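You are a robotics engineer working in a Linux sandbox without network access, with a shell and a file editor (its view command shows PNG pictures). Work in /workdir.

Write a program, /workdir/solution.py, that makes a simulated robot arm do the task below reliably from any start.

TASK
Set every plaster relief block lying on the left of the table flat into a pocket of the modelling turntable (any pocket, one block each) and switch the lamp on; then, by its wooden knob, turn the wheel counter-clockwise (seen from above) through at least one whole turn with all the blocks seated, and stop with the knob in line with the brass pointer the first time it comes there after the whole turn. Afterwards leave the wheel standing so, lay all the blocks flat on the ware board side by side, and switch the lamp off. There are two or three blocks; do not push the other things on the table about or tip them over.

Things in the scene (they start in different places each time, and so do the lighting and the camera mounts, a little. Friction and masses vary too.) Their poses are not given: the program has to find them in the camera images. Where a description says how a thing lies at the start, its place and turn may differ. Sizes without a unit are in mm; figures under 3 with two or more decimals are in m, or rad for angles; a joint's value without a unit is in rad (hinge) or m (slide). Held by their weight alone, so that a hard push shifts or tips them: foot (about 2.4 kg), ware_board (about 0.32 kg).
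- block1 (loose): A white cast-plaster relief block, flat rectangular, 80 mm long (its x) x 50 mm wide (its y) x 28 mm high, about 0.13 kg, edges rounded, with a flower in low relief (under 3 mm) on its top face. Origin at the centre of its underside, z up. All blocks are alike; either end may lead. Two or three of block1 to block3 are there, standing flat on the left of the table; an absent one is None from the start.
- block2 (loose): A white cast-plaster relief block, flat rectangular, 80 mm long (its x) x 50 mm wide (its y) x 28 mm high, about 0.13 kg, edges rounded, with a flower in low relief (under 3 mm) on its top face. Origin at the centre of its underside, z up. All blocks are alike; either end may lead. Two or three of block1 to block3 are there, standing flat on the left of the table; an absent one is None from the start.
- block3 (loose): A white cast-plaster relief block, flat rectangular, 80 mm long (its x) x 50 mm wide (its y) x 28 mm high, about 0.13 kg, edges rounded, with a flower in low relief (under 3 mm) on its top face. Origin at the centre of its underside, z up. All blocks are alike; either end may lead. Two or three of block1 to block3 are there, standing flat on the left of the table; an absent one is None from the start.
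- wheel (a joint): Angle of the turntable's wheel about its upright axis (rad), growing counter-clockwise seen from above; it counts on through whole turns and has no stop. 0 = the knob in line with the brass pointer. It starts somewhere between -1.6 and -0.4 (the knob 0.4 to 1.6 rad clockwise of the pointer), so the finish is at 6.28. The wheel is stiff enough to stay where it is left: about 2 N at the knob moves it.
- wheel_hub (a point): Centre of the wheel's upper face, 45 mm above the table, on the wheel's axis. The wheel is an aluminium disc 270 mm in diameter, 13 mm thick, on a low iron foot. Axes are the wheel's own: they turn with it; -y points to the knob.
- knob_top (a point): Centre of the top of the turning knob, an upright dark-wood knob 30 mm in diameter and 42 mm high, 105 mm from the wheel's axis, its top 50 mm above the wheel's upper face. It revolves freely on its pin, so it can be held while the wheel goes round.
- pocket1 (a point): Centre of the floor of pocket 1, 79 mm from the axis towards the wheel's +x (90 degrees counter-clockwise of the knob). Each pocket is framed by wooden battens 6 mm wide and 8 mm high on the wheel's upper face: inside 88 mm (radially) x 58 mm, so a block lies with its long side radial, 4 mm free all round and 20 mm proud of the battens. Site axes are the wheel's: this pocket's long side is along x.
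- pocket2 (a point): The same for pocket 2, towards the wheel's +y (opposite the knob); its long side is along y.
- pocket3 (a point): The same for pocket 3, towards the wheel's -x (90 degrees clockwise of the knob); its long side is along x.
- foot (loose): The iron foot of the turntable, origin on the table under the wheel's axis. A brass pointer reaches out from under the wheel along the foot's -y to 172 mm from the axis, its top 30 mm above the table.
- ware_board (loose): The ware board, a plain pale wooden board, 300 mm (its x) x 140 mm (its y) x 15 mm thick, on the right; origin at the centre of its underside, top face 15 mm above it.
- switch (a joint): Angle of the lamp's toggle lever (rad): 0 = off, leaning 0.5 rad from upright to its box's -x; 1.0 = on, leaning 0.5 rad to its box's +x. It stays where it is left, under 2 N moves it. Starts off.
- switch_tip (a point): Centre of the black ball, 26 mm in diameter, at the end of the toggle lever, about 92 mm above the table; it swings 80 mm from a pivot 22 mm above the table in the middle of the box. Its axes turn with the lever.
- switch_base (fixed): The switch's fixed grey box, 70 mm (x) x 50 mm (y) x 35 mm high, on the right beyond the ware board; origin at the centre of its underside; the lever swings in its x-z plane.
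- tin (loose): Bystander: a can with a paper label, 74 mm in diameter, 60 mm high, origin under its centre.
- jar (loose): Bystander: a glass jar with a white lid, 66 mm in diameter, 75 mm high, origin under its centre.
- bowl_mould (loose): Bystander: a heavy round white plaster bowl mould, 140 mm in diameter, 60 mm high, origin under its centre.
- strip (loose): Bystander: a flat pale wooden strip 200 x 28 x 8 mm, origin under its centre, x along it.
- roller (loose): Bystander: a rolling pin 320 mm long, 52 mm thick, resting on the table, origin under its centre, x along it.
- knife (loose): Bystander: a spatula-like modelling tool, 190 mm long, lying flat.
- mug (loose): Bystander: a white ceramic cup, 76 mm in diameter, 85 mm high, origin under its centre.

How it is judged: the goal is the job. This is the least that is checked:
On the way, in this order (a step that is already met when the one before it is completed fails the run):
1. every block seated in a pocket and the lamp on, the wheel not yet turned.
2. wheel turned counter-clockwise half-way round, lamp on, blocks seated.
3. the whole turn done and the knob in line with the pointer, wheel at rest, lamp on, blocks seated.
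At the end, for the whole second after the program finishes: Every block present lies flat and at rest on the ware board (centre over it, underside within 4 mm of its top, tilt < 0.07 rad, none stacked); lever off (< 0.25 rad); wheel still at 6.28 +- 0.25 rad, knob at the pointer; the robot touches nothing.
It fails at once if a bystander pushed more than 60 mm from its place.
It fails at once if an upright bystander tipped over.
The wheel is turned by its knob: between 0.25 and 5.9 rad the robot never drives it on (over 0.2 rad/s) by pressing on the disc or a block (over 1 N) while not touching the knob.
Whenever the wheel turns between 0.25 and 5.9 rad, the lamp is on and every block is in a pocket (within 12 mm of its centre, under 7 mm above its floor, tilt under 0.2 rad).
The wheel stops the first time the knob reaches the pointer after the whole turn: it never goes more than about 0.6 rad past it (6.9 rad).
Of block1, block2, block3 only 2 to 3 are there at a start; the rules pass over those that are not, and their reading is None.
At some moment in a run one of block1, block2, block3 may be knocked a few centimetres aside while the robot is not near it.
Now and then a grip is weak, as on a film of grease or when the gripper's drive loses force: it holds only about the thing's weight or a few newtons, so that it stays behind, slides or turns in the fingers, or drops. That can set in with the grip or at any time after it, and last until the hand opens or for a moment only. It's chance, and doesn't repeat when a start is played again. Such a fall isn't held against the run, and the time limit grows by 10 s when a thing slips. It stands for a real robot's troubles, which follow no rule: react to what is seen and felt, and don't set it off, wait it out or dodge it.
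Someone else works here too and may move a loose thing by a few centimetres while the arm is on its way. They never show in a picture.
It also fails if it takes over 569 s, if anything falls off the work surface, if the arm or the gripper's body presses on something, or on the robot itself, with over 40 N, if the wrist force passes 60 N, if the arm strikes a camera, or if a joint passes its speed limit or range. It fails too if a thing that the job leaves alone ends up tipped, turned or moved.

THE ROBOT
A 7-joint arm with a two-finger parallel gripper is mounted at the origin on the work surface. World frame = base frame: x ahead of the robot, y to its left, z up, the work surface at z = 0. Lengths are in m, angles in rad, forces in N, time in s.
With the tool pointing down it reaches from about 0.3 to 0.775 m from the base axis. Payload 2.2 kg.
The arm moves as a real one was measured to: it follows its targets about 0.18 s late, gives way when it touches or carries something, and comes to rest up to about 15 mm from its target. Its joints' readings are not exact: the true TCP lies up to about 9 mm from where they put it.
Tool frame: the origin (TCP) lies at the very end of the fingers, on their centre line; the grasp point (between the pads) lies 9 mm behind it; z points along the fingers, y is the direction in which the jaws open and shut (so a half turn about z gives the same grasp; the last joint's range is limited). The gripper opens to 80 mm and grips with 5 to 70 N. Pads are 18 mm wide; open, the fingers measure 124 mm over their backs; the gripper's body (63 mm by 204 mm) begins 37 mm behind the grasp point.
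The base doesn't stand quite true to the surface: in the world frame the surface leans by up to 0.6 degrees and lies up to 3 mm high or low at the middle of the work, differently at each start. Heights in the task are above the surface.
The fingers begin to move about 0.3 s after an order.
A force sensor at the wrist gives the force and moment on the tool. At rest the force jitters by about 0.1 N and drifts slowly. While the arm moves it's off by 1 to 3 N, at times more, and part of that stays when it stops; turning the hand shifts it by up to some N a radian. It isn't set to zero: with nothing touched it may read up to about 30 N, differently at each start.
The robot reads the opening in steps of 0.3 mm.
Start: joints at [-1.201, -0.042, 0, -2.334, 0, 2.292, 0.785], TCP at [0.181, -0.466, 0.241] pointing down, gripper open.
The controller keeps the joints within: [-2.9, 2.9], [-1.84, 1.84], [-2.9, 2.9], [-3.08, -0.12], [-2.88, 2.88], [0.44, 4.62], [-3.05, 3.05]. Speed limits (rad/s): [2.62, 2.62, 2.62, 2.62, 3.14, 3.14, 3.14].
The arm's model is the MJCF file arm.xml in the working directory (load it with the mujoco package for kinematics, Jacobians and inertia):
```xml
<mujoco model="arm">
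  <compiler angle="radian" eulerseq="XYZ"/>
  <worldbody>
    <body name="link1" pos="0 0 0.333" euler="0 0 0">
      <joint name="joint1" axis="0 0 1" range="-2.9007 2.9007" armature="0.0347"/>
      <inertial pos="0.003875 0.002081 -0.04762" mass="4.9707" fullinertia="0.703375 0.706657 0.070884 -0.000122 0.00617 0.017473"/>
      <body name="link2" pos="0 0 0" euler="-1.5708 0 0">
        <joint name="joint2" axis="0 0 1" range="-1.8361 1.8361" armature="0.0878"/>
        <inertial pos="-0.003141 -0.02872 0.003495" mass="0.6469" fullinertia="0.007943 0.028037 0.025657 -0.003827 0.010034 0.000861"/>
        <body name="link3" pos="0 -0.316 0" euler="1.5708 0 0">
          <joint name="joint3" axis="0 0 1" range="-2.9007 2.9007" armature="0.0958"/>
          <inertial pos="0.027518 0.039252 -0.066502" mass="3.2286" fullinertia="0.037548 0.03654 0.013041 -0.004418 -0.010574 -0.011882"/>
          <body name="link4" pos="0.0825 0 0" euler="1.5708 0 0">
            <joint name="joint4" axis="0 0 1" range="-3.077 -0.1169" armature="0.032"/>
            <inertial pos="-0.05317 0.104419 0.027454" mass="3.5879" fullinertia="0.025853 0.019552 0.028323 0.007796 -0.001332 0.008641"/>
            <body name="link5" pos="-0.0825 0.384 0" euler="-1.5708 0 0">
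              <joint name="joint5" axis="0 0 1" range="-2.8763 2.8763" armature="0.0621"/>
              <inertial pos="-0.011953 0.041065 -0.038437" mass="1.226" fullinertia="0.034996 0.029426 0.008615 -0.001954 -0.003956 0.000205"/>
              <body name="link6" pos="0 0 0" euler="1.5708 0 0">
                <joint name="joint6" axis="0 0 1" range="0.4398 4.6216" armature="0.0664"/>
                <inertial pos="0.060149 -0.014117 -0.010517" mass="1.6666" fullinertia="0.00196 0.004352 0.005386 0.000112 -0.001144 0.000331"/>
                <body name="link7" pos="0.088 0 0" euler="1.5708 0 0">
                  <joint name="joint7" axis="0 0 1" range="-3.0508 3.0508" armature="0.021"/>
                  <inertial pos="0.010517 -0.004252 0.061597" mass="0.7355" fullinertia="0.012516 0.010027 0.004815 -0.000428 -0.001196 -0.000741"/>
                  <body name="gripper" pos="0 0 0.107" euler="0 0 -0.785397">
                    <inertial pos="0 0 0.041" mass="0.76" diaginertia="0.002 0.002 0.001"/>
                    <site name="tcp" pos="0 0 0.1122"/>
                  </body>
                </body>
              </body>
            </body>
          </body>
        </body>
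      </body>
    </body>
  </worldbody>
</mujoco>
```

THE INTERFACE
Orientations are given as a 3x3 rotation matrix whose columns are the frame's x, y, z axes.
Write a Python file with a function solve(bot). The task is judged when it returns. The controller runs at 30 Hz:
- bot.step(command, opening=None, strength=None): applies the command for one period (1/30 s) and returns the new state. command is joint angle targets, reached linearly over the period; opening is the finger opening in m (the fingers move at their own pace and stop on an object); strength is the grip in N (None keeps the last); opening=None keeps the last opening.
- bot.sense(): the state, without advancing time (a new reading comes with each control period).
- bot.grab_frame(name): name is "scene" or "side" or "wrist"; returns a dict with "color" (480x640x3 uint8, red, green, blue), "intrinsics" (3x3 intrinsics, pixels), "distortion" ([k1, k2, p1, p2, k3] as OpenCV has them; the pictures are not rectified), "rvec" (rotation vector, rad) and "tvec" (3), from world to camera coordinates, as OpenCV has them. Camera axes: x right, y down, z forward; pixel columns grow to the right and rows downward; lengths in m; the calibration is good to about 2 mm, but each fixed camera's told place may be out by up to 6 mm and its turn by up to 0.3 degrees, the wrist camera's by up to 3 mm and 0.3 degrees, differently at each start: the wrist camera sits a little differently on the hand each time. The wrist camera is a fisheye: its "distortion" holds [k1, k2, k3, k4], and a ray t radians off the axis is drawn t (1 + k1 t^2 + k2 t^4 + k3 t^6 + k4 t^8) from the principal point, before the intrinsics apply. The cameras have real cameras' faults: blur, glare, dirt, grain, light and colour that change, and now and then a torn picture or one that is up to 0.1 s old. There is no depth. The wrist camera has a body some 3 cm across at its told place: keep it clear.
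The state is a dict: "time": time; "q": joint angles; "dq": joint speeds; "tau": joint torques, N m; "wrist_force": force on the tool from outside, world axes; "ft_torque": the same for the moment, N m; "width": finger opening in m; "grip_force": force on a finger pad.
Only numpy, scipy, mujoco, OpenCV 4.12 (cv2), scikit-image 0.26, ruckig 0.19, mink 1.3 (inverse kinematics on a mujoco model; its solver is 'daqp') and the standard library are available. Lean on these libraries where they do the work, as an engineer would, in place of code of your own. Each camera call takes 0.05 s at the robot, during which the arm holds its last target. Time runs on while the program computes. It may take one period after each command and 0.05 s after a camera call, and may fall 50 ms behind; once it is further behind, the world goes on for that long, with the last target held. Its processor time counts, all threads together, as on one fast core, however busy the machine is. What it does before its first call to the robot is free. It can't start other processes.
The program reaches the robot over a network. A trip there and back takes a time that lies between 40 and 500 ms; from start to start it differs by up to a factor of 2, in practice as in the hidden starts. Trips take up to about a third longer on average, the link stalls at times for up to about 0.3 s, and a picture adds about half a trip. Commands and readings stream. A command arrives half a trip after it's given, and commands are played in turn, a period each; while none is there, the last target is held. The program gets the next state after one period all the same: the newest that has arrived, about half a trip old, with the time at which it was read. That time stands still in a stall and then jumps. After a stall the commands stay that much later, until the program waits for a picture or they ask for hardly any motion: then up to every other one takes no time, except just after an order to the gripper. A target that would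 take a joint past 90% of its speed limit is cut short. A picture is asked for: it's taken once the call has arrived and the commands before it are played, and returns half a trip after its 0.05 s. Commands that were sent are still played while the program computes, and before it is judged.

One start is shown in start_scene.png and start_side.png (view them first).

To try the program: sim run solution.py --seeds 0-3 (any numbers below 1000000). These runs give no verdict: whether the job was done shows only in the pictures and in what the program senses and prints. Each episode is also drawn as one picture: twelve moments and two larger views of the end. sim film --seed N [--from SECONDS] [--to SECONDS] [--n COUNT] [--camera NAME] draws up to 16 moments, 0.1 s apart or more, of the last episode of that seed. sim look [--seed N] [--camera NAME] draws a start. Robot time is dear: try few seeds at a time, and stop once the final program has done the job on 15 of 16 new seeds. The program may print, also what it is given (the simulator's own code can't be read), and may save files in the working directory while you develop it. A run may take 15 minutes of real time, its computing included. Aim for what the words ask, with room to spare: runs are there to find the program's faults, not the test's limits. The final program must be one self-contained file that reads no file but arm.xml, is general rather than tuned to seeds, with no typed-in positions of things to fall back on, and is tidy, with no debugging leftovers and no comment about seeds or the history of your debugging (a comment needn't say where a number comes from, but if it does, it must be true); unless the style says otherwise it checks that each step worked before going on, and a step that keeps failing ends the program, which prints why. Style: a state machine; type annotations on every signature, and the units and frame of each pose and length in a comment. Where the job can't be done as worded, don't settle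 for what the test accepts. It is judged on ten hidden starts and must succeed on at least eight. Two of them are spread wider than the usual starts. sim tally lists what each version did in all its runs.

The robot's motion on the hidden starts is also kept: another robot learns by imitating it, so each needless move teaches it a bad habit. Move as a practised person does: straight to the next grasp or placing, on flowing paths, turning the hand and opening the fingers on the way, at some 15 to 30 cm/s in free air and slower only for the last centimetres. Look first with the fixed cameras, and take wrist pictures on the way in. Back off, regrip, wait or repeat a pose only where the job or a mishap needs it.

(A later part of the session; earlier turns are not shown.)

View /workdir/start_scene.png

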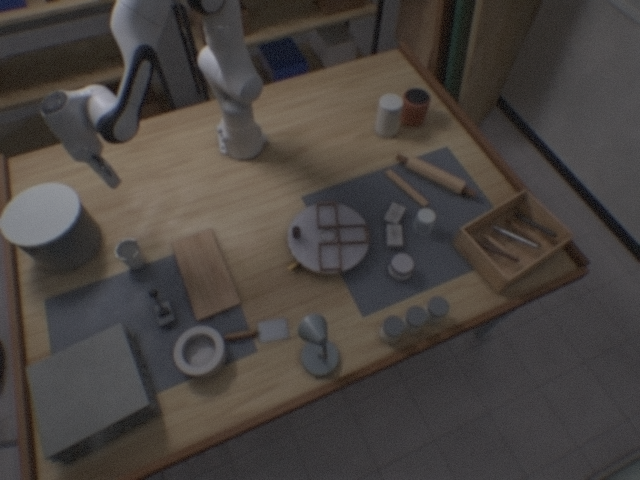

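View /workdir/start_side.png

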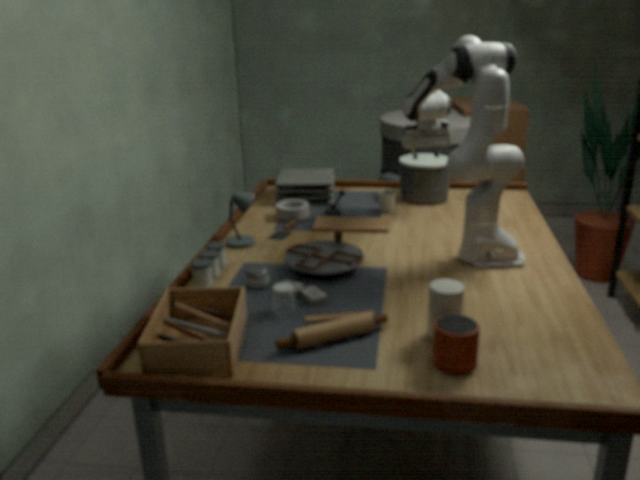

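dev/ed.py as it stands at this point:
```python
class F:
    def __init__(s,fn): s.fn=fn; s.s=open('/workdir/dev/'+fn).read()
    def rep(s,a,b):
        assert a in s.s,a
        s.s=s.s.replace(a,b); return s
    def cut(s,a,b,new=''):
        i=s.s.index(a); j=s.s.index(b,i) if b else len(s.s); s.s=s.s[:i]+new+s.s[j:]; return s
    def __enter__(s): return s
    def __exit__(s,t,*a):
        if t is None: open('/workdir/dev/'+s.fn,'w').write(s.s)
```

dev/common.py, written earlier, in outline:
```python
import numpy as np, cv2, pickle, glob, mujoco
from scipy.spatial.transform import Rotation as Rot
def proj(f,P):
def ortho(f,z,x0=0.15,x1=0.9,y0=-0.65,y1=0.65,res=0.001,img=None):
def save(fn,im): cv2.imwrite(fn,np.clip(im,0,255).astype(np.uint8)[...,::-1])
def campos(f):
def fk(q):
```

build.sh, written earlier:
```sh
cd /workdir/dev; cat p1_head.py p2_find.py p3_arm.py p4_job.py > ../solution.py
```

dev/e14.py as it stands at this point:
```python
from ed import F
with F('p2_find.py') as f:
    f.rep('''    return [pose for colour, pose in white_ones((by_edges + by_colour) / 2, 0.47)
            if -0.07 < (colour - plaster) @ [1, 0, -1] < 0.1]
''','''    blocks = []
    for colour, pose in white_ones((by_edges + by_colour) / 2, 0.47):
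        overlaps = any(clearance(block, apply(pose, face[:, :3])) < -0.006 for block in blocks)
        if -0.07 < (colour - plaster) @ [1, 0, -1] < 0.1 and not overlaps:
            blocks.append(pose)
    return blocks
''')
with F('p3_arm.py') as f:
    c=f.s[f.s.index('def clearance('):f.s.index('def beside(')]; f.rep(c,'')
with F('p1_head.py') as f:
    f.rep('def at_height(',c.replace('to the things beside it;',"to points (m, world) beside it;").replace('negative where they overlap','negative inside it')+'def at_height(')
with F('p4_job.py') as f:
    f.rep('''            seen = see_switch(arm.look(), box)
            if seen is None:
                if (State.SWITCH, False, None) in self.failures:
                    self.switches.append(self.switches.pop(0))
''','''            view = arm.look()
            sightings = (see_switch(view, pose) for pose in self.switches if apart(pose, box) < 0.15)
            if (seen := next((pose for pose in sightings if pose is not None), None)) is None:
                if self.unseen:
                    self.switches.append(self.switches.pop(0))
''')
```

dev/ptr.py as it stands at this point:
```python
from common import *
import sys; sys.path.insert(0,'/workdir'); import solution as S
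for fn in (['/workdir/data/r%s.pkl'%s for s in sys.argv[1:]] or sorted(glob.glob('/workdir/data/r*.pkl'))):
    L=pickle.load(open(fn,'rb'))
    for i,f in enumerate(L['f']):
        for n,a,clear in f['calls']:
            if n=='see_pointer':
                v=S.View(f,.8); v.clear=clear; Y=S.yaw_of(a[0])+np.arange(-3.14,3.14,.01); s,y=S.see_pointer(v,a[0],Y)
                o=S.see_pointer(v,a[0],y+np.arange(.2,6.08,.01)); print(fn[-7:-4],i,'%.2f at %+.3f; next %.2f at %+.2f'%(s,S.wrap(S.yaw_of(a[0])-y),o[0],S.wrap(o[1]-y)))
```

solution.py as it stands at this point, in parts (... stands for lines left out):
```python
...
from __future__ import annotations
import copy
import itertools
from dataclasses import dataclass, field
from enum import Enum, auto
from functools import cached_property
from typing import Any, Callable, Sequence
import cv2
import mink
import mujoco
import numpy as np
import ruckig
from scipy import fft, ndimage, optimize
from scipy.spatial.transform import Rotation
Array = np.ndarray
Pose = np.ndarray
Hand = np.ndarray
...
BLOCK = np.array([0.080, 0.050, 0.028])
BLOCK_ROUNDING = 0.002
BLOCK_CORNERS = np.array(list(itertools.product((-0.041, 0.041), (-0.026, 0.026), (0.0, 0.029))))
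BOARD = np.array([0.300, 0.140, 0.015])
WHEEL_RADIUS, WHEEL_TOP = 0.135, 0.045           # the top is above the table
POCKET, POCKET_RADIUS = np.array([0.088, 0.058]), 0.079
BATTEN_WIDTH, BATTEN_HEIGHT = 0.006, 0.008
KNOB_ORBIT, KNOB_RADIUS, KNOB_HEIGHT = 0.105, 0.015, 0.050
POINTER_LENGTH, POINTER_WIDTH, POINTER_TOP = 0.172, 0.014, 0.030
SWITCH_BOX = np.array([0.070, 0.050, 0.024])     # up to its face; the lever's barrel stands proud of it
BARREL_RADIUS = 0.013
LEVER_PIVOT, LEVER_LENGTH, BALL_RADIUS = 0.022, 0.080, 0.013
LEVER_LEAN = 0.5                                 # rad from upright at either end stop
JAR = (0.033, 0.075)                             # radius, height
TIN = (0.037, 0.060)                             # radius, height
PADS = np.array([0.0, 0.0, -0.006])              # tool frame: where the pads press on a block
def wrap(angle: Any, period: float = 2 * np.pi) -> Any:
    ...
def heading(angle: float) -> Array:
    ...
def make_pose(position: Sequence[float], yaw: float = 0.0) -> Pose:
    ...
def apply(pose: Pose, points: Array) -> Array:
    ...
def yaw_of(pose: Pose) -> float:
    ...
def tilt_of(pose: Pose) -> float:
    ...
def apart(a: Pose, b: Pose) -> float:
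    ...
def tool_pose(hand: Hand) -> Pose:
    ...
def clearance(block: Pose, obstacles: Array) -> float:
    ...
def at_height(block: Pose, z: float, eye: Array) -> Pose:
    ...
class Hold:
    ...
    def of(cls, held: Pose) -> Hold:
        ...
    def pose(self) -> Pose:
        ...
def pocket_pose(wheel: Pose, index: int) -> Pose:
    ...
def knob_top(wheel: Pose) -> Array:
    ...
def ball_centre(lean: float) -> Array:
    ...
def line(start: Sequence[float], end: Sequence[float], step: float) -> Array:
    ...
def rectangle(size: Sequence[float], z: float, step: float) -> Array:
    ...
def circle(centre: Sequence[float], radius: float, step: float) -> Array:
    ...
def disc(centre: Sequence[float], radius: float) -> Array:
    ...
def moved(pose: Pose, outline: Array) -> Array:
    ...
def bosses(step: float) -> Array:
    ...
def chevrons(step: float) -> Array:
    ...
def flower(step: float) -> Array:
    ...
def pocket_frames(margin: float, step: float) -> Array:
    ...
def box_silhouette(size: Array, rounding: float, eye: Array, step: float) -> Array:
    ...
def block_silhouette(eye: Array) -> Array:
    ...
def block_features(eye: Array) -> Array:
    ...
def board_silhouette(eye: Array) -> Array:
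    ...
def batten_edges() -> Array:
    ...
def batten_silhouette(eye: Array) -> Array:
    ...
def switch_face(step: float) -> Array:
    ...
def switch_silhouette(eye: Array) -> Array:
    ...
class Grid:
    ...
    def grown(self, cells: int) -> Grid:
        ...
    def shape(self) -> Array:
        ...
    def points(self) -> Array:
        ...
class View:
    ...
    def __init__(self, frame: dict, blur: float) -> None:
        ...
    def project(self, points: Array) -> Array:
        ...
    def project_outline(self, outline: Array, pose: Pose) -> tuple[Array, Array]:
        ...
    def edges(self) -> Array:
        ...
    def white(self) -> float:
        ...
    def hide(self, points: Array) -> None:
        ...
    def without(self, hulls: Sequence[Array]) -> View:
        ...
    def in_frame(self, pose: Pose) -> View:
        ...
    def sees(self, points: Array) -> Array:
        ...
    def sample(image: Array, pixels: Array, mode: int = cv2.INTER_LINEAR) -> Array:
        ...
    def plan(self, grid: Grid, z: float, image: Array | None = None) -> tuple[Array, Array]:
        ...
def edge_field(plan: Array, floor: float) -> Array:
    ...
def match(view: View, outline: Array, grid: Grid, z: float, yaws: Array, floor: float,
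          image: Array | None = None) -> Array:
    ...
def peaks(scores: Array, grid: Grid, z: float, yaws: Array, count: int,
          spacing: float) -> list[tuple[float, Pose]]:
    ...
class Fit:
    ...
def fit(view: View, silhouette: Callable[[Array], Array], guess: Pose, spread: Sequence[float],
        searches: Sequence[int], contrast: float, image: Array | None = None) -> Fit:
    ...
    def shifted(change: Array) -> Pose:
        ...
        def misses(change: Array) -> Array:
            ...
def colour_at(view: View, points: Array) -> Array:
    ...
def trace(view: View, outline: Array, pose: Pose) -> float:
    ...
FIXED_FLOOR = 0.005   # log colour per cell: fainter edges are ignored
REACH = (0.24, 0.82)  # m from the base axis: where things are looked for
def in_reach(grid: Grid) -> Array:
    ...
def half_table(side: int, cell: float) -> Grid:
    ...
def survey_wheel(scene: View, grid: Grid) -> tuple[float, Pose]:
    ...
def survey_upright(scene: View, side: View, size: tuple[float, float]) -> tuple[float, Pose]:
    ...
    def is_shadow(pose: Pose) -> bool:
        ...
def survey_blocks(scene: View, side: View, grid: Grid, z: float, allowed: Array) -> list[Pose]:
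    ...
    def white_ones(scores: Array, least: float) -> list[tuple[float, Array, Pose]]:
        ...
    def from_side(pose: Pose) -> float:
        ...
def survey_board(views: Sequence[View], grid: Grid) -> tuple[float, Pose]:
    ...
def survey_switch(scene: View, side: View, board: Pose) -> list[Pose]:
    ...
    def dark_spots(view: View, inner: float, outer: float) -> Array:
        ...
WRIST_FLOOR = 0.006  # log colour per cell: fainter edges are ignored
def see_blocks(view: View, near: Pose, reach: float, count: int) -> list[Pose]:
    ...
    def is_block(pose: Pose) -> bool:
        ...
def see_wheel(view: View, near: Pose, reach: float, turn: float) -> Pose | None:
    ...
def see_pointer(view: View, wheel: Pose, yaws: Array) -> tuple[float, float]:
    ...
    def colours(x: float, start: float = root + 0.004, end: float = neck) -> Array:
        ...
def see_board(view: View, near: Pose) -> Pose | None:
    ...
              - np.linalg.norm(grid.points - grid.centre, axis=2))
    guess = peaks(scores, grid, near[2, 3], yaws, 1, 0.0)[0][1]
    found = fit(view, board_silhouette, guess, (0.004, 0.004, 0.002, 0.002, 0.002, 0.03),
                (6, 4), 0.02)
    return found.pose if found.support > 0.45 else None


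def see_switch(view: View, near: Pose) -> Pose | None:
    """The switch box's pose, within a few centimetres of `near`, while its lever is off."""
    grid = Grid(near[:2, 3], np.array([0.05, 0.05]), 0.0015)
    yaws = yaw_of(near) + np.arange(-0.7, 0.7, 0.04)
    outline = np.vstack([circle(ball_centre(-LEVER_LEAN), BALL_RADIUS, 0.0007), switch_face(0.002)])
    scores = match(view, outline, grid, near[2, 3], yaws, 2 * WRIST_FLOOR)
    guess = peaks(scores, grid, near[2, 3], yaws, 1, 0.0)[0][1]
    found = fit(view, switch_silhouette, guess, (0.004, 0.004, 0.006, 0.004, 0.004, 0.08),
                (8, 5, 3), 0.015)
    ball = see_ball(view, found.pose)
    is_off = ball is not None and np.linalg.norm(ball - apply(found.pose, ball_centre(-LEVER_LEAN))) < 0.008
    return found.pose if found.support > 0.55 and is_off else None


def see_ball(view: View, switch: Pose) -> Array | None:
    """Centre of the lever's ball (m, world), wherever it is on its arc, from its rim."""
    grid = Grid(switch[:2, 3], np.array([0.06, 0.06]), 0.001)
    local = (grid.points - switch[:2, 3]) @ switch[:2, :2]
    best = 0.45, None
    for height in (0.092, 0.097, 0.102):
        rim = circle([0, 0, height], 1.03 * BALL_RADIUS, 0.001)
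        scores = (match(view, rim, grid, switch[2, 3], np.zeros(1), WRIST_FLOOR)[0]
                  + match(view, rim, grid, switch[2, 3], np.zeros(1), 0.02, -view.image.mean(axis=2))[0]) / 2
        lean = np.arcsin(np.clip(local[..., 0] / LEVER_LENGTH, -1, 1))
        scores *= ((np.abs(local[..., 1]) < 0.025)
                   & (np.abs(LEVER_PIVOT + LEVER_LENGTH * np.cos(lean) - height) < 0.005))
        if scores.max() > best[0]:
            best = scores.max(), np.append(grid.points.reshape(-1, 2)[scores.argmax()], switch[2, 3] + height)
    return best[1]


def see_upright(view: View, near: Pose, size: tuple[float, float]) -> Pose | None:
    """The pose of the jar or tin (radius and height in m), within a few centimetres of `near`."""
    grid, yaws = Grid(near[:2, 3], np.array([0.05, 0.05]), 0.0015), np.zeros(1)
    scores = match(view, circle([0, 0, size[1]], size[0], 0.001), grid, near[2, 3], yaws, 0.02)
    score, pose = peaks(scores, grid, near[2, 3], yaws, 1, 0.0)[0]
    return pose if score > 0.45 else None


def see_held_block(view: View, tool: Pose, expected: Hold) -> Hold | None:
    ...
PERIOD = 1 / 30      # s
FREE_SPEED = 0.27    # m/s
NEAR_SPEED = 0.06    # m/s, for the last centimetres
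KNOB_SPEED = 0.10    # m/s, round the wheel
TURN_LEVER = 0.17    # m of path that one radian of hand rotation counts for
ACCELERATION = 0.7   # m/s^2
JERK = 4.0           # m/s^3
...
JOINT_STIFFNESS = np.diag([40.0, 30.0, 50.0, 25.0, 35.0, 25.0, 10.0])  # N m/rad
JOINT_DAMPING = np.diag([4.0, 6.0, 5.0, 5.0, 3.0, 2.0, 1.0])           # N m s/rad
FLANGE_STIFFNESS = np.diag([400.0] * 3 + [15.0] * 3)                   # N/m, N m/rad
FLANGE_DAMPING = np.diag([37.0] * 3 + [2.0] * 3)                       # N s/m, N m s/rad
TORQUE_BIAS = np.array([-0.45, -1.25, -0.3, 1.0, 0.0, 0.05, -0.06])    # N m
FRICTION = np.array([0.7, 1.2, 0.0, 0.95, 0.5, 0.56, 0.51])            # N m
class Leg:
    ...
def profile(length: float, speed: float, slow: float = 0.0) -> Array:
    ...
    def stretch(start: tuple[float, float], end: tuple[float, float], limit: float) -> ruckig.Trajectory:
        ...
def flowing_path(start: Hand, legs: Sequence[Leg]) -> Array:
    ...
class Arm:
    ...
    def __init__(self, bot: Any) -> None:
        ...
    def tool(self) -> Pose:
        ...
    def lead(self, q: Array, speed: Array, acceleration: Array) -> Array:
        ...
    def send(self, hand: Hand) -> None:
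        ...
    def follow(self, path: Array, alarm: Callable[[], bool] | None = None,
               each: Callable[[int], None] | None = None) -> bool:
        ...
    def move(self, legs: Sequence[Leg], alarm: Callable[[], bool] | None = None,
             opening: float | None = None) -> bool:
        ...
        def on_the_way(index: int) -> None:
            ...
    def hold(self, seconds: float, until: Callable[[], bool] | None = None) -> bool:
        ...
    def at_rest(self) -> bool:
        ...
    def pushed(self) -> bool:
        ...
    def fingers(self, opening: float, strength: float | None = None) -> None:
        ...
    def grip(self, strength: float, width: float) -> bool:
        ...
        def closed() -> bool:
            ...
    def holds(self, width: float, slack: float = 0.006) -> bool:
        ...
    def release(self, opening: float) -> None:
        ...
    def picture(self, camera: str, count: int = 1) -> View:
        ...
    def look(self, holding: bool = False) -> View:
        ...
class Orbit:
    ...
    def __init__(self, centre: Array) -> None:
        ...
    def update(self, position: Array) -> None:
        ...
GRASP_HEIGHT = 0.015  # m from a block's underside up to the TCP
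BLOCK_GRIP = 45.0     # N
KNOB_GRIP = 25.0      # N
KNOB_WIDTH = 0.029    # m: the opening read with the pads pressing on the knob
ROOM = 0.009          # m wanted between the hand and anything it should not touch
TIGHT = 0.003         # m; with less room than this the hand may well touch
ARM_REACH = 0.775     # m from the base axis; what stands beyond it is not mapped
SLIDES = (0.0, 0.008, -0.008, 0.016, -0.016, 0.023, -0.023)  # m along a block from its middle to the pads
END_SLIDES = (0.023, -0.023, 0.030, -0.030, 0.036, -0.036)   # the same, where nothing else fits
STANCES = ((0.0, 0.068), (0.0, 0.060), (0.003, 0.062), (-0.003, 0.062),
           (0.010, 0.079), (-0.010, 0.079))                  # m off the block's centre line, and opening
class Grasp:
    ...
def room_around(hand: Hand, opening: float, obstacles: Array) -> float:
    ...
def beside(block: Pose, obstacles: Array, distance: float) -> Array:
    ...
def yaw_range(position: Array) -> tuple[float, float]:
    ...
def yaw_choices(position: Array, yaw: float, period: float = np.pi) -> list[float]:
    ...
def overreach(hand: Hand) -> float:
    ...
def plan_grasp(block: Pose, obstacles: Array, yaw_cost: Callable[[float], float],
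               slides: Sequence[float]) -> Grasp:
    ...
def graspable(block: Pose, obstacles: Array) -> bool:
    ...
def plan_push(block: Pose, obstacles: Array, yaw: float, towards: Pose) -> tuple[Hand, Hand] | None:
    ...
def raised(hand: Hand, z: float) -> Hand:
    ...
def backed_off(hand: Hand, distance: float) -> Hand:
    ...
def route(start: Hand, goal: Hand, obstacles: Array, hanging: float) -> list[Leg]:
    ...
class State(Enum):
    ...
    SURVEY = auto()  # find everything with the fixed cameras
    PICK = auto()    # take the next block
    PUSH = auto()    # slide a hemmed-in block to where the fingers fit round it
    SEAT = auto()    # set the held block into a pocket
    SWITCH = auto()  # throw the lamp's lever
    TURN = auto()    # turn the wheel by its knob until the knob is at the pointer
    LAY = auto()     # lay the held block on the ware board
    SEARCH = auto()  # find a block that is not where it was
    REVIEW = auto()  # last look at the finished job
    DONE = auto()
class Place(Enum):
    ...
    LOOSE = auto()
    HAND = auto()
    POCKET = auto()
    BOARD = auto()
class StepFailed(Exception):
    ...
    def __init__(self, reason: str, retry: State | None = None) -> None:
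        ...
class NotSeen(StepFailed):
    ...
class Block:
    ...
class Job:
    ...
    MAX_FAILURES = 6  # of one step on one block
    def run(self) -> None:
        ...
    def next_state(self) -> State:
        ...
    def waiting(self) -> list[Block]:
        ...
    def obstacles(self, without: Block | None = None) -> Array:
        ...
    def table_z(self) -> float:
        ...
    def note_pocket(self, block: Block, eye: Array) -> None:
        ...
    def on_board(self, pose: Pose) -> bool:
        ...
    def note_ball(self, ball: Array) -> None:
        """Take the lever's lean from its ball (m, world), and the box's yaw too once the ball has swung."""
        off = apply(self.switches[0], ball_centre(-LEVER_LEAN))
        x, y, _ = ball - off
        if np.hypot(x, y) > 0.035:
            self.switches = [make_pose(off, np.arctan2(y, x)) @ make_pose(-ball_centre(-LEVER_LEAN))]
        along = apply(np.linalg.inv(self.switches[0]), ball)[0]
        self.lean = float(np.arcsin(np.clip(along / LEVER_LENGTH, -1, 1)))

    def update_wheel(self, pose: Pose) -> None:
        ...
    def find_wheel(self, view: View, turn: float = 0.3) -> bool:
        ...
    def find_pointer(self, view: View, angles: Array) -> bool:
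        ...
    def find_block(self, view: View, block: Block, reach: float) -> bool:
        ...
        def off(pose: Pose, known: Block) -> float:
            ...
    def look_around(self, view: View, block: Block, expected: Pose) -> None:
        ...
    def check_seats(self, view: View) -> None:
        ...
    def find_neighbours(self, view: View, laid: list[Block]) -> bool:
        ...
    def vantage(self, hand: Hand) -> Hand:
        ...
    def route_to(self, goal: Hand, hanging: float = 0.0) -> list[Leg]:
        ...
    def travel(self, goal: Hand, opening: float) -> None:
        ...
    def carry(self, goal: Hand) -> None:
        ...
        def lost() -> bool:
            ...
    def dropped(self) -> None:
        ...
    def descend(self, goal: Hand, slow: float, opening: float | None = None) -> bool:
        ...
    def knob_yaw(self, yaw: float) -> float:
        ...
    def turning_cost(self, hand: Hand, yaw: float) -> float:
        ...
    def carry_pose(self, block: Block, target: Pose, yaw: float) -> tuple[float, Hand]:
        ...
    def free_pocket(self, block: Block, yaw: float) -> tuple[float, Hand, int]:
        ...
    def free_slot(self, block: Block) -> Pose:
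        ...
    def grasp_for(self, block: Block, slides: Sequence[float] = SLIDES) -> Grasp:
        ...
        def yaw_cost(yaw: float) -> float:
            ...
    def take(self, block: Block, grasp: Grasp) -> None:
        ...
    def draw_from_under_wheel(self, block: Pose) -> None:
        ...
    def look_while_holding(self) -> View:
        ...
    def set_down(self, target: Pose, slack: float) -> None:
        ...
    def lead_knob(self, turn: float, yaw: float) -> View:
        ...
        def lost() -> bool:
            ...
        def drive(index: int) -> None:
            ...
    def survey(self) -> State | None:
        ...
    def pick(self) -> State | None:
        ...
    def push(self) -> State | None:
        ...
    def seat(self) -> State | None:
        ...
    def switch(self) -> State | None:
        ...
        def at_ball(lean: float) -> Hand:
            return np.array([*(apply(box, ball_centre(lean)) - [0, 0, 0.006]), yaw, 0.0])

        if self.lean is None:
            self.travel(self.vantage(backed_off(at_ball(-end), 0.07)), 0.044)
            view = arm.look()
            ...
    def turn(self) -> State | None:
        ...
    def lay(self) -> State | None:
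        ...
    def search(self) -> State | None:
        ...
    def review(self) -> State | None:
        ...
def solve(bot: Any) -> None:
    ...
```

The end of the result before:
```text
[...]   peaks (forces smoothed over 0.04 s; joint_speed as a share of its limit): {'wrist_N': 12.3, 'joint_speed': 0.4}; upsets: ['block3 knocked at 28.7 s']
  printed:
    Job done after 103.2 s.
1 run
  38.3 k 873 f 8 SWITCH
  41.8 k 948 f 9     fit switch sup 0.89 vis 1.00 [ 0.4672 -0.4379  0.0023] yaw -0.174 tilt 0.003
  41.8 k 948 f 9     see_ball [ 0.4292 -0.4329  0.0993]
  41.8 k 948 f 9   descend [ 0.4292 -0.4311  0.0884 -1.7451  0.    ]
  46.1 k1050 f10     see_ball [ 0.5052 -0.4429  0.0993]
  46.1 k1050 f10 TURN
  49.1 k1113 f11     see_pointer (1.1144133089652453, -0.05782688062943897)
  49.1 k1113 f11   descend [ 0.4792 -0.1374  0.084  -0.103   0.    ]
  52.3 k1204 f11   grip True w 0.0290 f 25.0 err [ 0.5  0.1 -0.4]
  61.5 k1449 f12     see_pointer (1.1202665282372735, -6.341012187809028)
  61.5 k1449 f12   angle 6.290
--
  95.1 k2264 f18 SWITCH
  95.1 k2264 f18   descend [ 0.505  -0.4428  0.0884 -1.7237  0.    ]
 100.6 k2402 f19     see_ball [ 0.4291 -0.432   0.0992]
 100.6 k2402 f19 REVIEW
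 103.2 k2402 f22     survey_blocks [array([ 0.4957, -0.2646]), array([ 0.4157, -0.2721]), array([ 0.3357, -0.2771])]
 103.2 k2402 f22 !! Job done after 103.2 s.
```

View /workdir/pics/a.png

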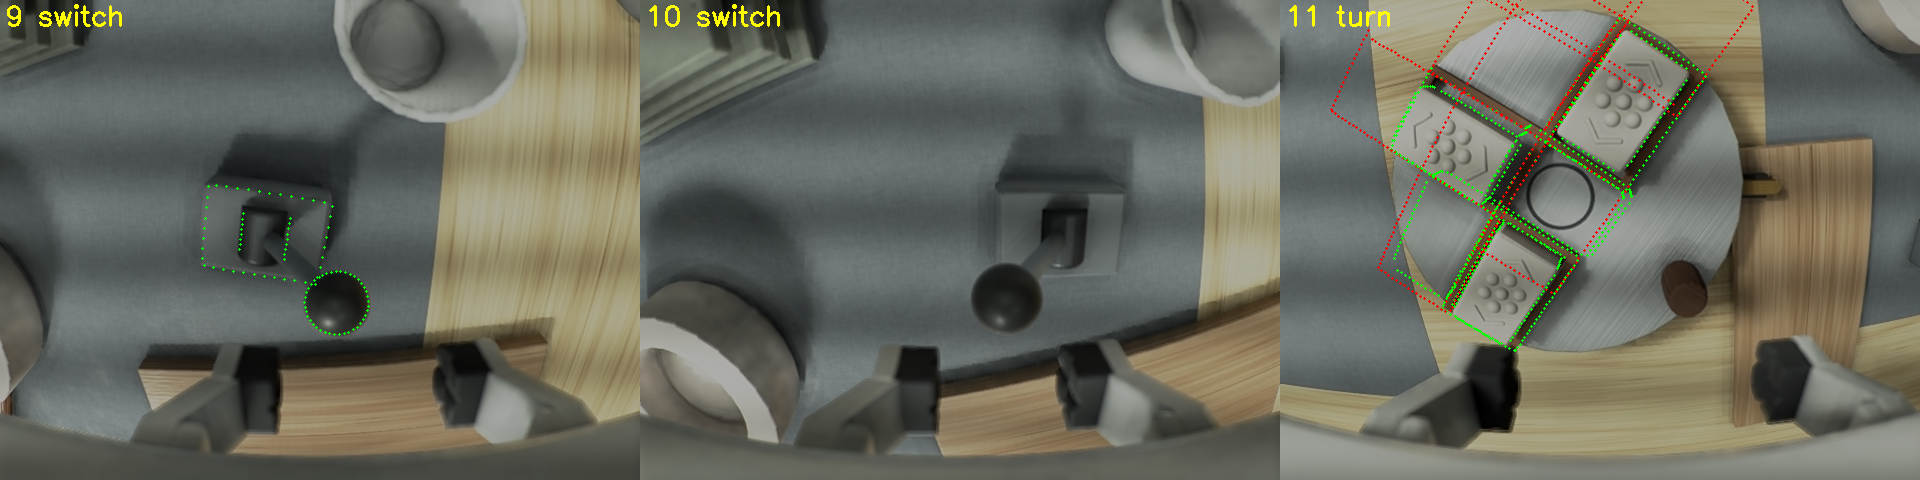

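```bash
cd /workdir/dev; python - <<'E'
from ed import F
with F('p2_find.py') as f:
    f.cut('''    best = 0.45, None
    for height in (0.092''','''def see_upright''','''    arc = LEVER_PIVOT + np.sqrt(LEVER_LENGTH ** 2 - np.minimum(local[..., 0] ** 2, LEVER_LENGTH ** 2))
    best = 0.45, None
    for height in (0.092, 0.097, 0.102):
        rim = circle([0, 0, height], 1.03 * BALL_RADIUS, 0.001)
        scores = (match(view, rim, grid, switch[2, 3], np.zeros(1), WRIST_FLOOR)[0]
                  + match(view, rim, grid, switch[2, 3], np.zeros(1), 0.02, -view.image.mean(axis=2))[0]) / 2
        scores *= (np.abs(local[..., 1]) < 0.025) & (np.abs(arc - height) < 0.005)
        if scores.max() > best[0]:
            cell = np.unravel_index(scores.argmax(), scores.shape)
            sight = np.append(grid.points[cell], switch[2, 3] + height) - view.eye
            best = scores[cell], view.eye + sight * (1 + (arc[cell] - height) / sight[2])
    return best[1]


''')
E
sh build.sh; python - <<'E'
from common import *
import sys; sys.path.insert(0,'/workdir'); from solution import *
for fn in sorted(glob.glob('/workdir/data/r*.pkl')):
    L=pickle.load(open(fn,'rb')); F=L['f']
    i=[i for i,f in enumerate(F) if any(c[0]=='see_switch' for c in f['calls'])][-1]
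    c=[c for c in F[i]['calls'] if c[0]=='see_switch'][-1]; v=View(F[i],.8); v.clear=c[2]
    box=see_switch(v,c[1][0]); j=Job(None); j.switches=[box]; out='%s yaw %.2f off-err %.1f'%(fn[14:-4],yaw_of(box),1e3*np.linalg.norm(see_ball(v,box)-apply(box,ball_centre(-.5))))
    for f in F[i+1:]:
        for c in f['calls']:
            if c[0] in('see_lever','see_ball'):
                v=View(f,.8); v.clear=c[2]; j.note_ball(see_ball(v,j.switches[0])); out+=' | lean %+.2f yaw %.2f'%(j.lean,yaw_of(j.switches[0]))
    print(out)
E
python t3.py 0 1 2 3 4 5 6 7 8 9 10 11 12 13 14 15 >/dev/null; cd ..; python -m pyflakes solution.py; awk 'length>110' solution.py; python - <<'E'
import ast
t=ast.parse(open('solution.py').read())
for n in ast.walk(t):
    if isinstance(n,ast.FunctionDef):
        if n.returns is None or any(a.annotation is None and a.arg not in('self','cls') for a in n.args.args): print('untyped',n.name)
src=open('solution.py').read()
import re
for n in ast.walk(t):
    if isinstance(n,ast.FunctionDef) and len(re.findall(r'\b%s\b'%n.name,src))<2: print('unused',n.name)
for n in t.body:
    if isinstance(n,ast.Assign):
        for x in ast.walk(n.targets[0]):
            if isinstance(x,ast.Name) and len(re.findall(r'\b%s\b'%x.id,src))<2: print('unused',x.id)
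E
grep -n -i 'seed\|debug' solution.py
```

```text
r100 yaw 0.07 off-err 1.5 | lean +0.51 yaw 0.07 | lean -0.50 yaw 0.07
r101 yaw -0.08 off-err 1.3 | lean +0.50 yaw -0.05 | lean -0.51 yaw -0.05
r102 yaw 0.12 off-err 0.9 | lean +0.50 yaw 0.16 | lean -0.50 yaw 0.16
r103 yaw -0.20 off-err 0.7 | lean +0.51 yaw -0.19 | lean -0.49 yaw -0.19
r104 yaw 0.16 off-err 0.2 | lean +0.50 yaw 0.15 | lean -0.50 yaw 0.15
r105 yaw -0.21 off-err 1.6 | lean +0.50 yaw -0.15 | lean -0.50 yaw -0.15
r106 yaw 0.12 off-err 0.4 | lean +0.51 yaw 0.17 | lean -0.50 yaw 0.17
r107 yaw -0.30 off-err 1.9 | lean +0.49 yaw -0.25 | lean -0.49 yaw -0.25
Traceback (most recent call last):
  File "<stdin>", line 11, in <module>
  File "/workdir/solution.py", line 1315, in note_ball
    x, y, _ = ball - off
              ~~~~~^~~~~
TypeError: unsupported operand type(s) for -: 'NoneType' and 'float'
```

```bash
cd /workdir/dev; python - <<'E'
from common import *
import sys; sys.path.insert(0,'/workdir'); from solution import *
for fn in sorted(glob.glob('/workdir/data/r*.pkl'))[8:]:
    L=pickle.load(open(fn,'rb')); F=L['f']
    i=[i for i,f in enumerate(F) if any(c[0]=='see_switch' for c in f['calls'])][-1]
    c=[c for c in F[i]['calls'] if c[0]=='see_switch'][-1]; v=View(F[i],.8); v.clear=c[2]
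    box=see_switch(v,c[1][0]); j=Job(None); j.switches=[box]; out='%s yaw %.2f off-err %.1f'%(fn[14:-4],yaw_of(box),1e3*np.linalg.norm(see_ball(v,box)-apply(box,ball_centre(-.5))))
    for k,f in enumerate(F[i+1:]):
        for c in f['calls']:
            if c[0] in('see_lever','see_ball'):
                v=View(f,.8); v.clear=c[2]; b=see_ball(v,j.switches[0])
                if b is None: out+=' | None f%d %s'%(k+i+1,[e for e in L['ev'] if 'see_lever' in e and 'f%2d'%(k+i+1) in e]); continue
                j.note_ball(b); out+=' | lean %+.2f yaw %.2f'%(j.lean,yaw_of(j.switches[0]))
    print(out)
E
```

View /workdir/pics/s0.png

```text
r13 yaw -0.25 off-err 1.1 | lean +0.50 yaw -0.26 | None f30 [' 119.0 k2895 f30     see_lever -0.07999999999999952'] | None f31 [' 123.4 k3008 f31     see_lever -0.35999999999999976']
r14 yaw -0.35 off-err 0.5 | lean +0.49 yaw -0.31 | lean -0.50 yaw -0.31
r17 yaw -0.21 off-err 1.0 | lean +0.51 yaw -0.26 | lean +0.11 yaw 0.36 | lean -0.23 yaw 0.36 | lean -0.51 yaw 0.36
r20 yaw -0.18 off-err 0.9 | lean +0.50 yaw -0.13 | lean -0.50 yaw -0.13
r26 yaw 0.26 off-err 0.6 | lean +0.52 yaw 0.27 | lean -0.49 yaw 0.27
r402 yaw -0.21 off-err 0.6 | lean +0.50 yaw -0.15 | lean -0.51 yaw -0.15
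r5 yaw -0.04 off-err 1.0 | lean +0.51 yaw -0.05 | lean -0.50 yaw -0.05
r506 yaw 0.15 off-err 1.8 | lean +0.48 yaw 0.15 | lean -0.50 yaw 0.15
Traceback (most recent call last):
  File "<stdin>", line 7, in <module>
  File "/workdir/solution.py", line 75, in yaw_of
    return float(np.arctan2(pose[1, 0], pose[0, 0]))
                            ~~~~^^^^^^
TypeError: 'NoneType' object is not subscriptable
```

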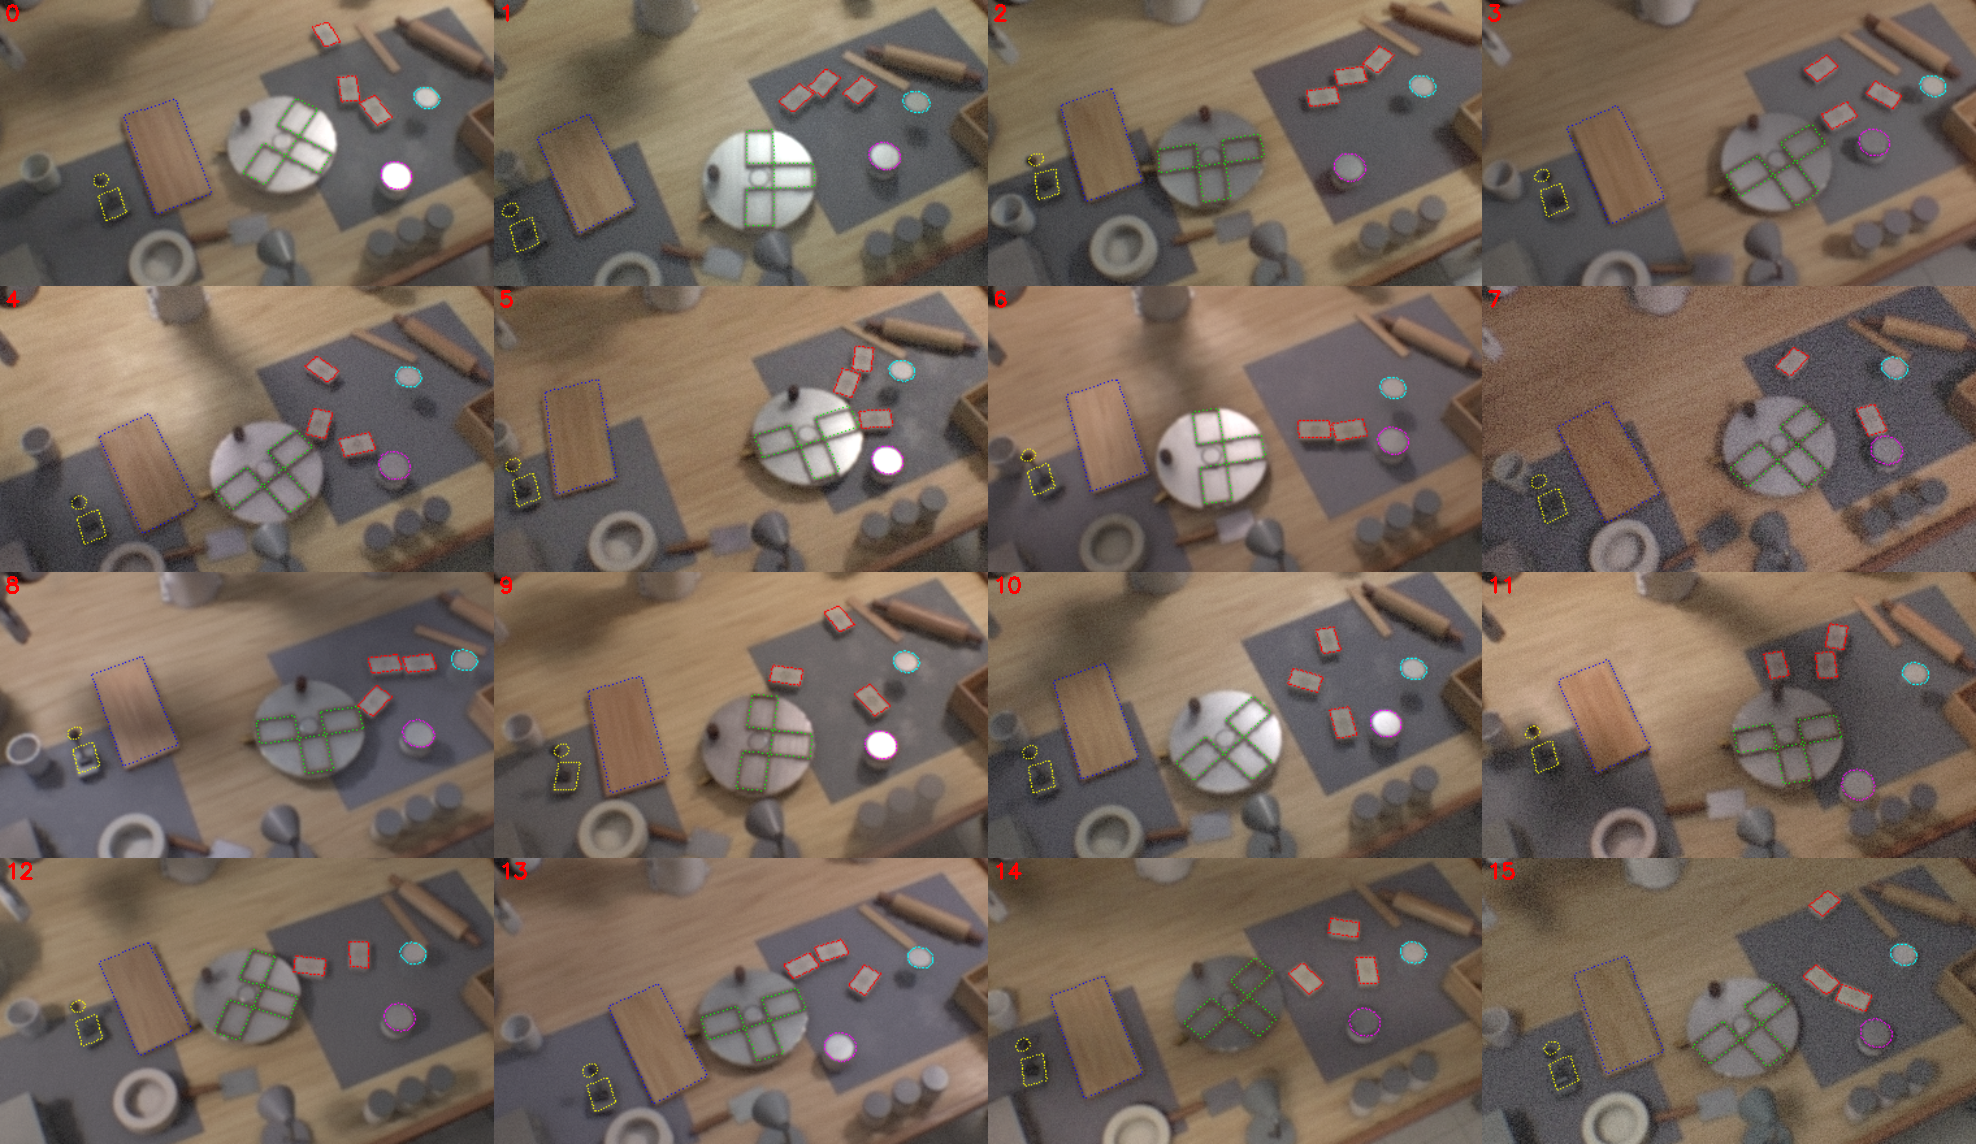

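```bash
cd /workdir/dev; python - <<'E'
from common import *
import sys; sys.path.insert(0,'/workdir'); import solution as S; from solution import *
ims=[]
for s in ('13','17','622'):
    L=pickle.load(open('/workdir/data/r%s.pkl'%s,'rb')); F=L['f']
    ii=[i for i,f in enumerate(F) if any(c[0] in('see_switch','see_lever') for c in f['calls'])]
    for i in (ii[2:4] if s!='622' else ii[:2]):
        im=F[i]['color'].copy(); v=View(F[i],.8)
        for c in F[i]['calls']:
            if c[0]=='see_switch':
                v.clear=c[2]; of=S.fit; R=[]
                S.fit=lambda *a:(R.append(of(*a)),R[-1])[1]
                r=S.see_switch(v,c[1][0]); S.fit=of; p=R[0].pose; b=see_ball(v,p)
                print(s,c[1][0][:3,3],r is not None,R[0].support,p[:3,3],None if b is None else b-apply(p,ball_centre(-.5)))
                for u in v.project(apply(p,switch_silhouette(apply(np.linalg.inv(p),v.eye))[:,:3])): cv2.circle(im,tuple(np.round(u).astype(int)),1,(0,255,0),-1)
        ims.append(im)
save('/workdir/pics/a.png',np.vstack([np.hstack(ims[:3]),np.hstack(ims[3:])]))
E
```

View /workdir/pics/a.png

```text
622 [ 0.607 -0.546  0.   ] False 0.4381443298969072 [ 0.56392681 -0.51033782  0.00148888] None
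622 [ 0.493 -0.51   0.   ] False 0.7835051546391752 [ 0.47679673 -0.53855057  0.00366292] [-0.00794907 -0.00430981 -0.00283084]
```

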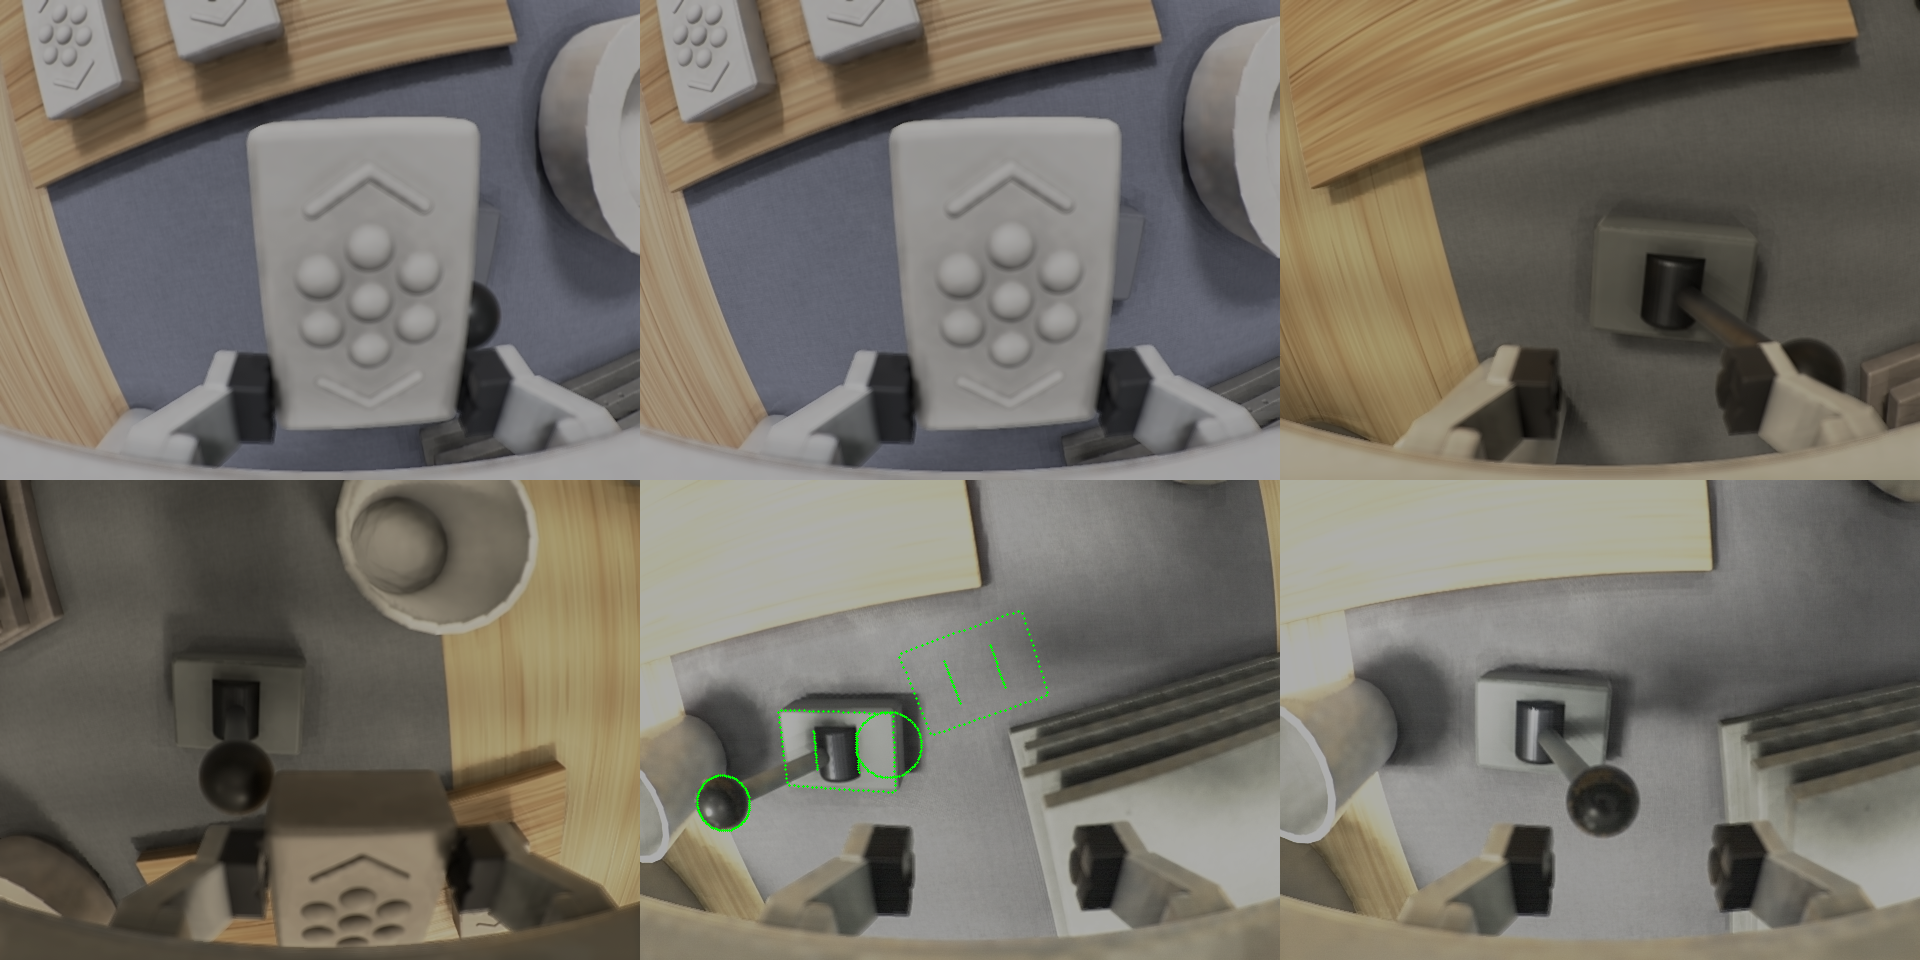

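```bash
cd /workdir/dev; python - <<'E'
from ed import F
with F('p2_find.py') as f:
    f.rep("ball_centre(-LEVER_LEAN))) < 0.008","ball_centre(-LEVER_LEAN))) < 0.013")
    f.rep('''    grid = Grid(switch[:2, 3], np.array([0.06, 0.06]), 0.001)
''','''    barrel = np.array(list(itertools.product((-1, 1), repeat=3))) * BARREL_RADIUS + [0, 0, LEVER_PIVOT]
    view, grid = view.without([apply(switch, barrel)]), Grid(switch[:2, 3], np.array([0.06, 0.06]), 0.001)
''')
    f.rep("wherever it is on its arc, from its rim.","wherever it is on its arc; the barrel is as dark.")
with F('p4_job.py') as f:
    f.rep("and the box's yaw too once the ball has swung.","and the box's yaw from the first swing.")
    f.rep("if np.hypot(x, y) > 0.035:","if np.hypot(x, y) > 0.035 and not self.lamp_on:")
E
sh build.sh; python - <<'E'
from common import *
import sys; sys.path.insert(0,'/workdir'); from solution import *
for fn in sorted(glob.glob('/workdir/data/r*.pkl')):
    L=pickle.load(open(fn,'rb')); F=L['f']
    i=[i for i,f in enumerate(F) if any(c[0]=='see_switch' for c in f['calls'])][-1]
    c=[c for c in F[i]['calls'] if c[0]=='see_switch'][-1]; v=View(F[i],.8); v.clear=c[2]
    box=see_switch(v,c[1][0]); j=Job(None); j.switches=[box]; out='%s yaw %.2f off-err %.1f'%(fn[14:-4],yaw_of(box),1e3*np.linalg.norm(see_ball(v,box)-apply(box,ball_centre(-.5))))
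    for k,f in enumerate(F[i+1:]):
        for c in f['calls']:
            if c[0] in('see_lever','see_ball'):
                v=View(f,.8); v.clear=c[2]; b=see_ball(v,j.switches[0])
                if b is None: out+=' | None'; continue
                j.note_ball(b); j.lamp_on=True; out+=' | lean %+.2f yaw %.2f'%(j.lean,yaw_of(j.switches[0]))
    print(out)
E
cd ..; python -m pyflakes solution.py; awk 'length>110' solution.py
```

```text
r100 yaw 0.07 off-err 1.5 | lean +0.51 yaw 0.07 | lean -0.50 yaw 0.07
r101 yaw -0.08 off-err 1.3 | lean +0.50 yaw -0.05 | lean -0.51 yaw -0.05
r102 yaw 0.12 off-err 0.9 | lean +0.50 yaw 0.16 | lean -0.50 yaw 0.16
r103 yaw -0.20 off-err 0.7 | lean +0.51 yaw -0.19 | lean -0.50 yaw -0.19
r104 yaw 0.16 off-err 0.2 | lean +0.50 yaw 0.15 | lean -0.50 yaw 0.15
r105 yaw -0.21 off-err 1.6 | lean +0.50 yaw -0.15 | lean -0.50 yaw -0.15
r106 yaw 0.12 off-err 0.4 | lean +0.51 yaw 0.17 | lean -0.50 yaw 0.17
r107 yaw -0.30 off-err 1.9 | lean +0.49 yaw -0.25 | lean -0.49 yaw -0.25
r13 yaw -0.25 off-err 1.1 | lean +0.50 yaw -0.26 | None | None
r14 yaw -0.35 off-err 0.9 | lean +0.49 yaw -0.31 | lean -0.50 yaw -0.31
r17 yaw -0.21 off-err 1.0 | lean +0.51 yaw -0.26 | None | lean -0.13 yaw -0.26 | lean -0.47 yaw -0.26
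r20 yaw -0.18 off-err 0.9 | lean +0.50 yaw -0.13 | lean -0.50 yaw -0.13
r26 yaw 0.26 off-err 0.6 | lean +0.52 yaw 0.27 | lean -0.49 yaw 0.27
r402 yaw -0.21 off-err 0.6 | lean +0.50 yaw -0.15 | lean -0.51 yaw -0.15
r5 yaw -0.04 off-err 1.0 | lean +0.51 yaw -0.05 | lean -0.51 yaw -0.05
r506 yaw 0.15 off-err 1.8 | lean +0.48 yaw 0.15 | lean -0.52 yaw 0.15
r622 yaw -0.23 off-err 9.5 | lean +0.45 yaw -0.23 | lean -0.48 yaw -0.23
r7 yaw 0.22 off-err 0.6 | lean +0.51 yaw 0.22 | lean -0.51 yaw 0.22
r713 yaw 0.00 off-err 0.5 | lean +0.50 yaw 0.01 | lean -0.51 yaw 0.01
r721 yaw -0.18 off-err 1.7 | lean +0.49 yaw -0.13 | lean -0.49 yaw -0.13
r723 yaw -0.03 off-err 1.1 | lean +0.51 yaw 0.02 | lean -0.47 yaw 0.02
r735 yaw -0.17 off-err 0.8 | lean +0.50 yaw -0.12 | lean -0.50 yaw -0.12
r9 yaw -0.31 off-err 1.1 | lean +0.51 yaw -0.30 | lean -0.50 yaw -0.30
```

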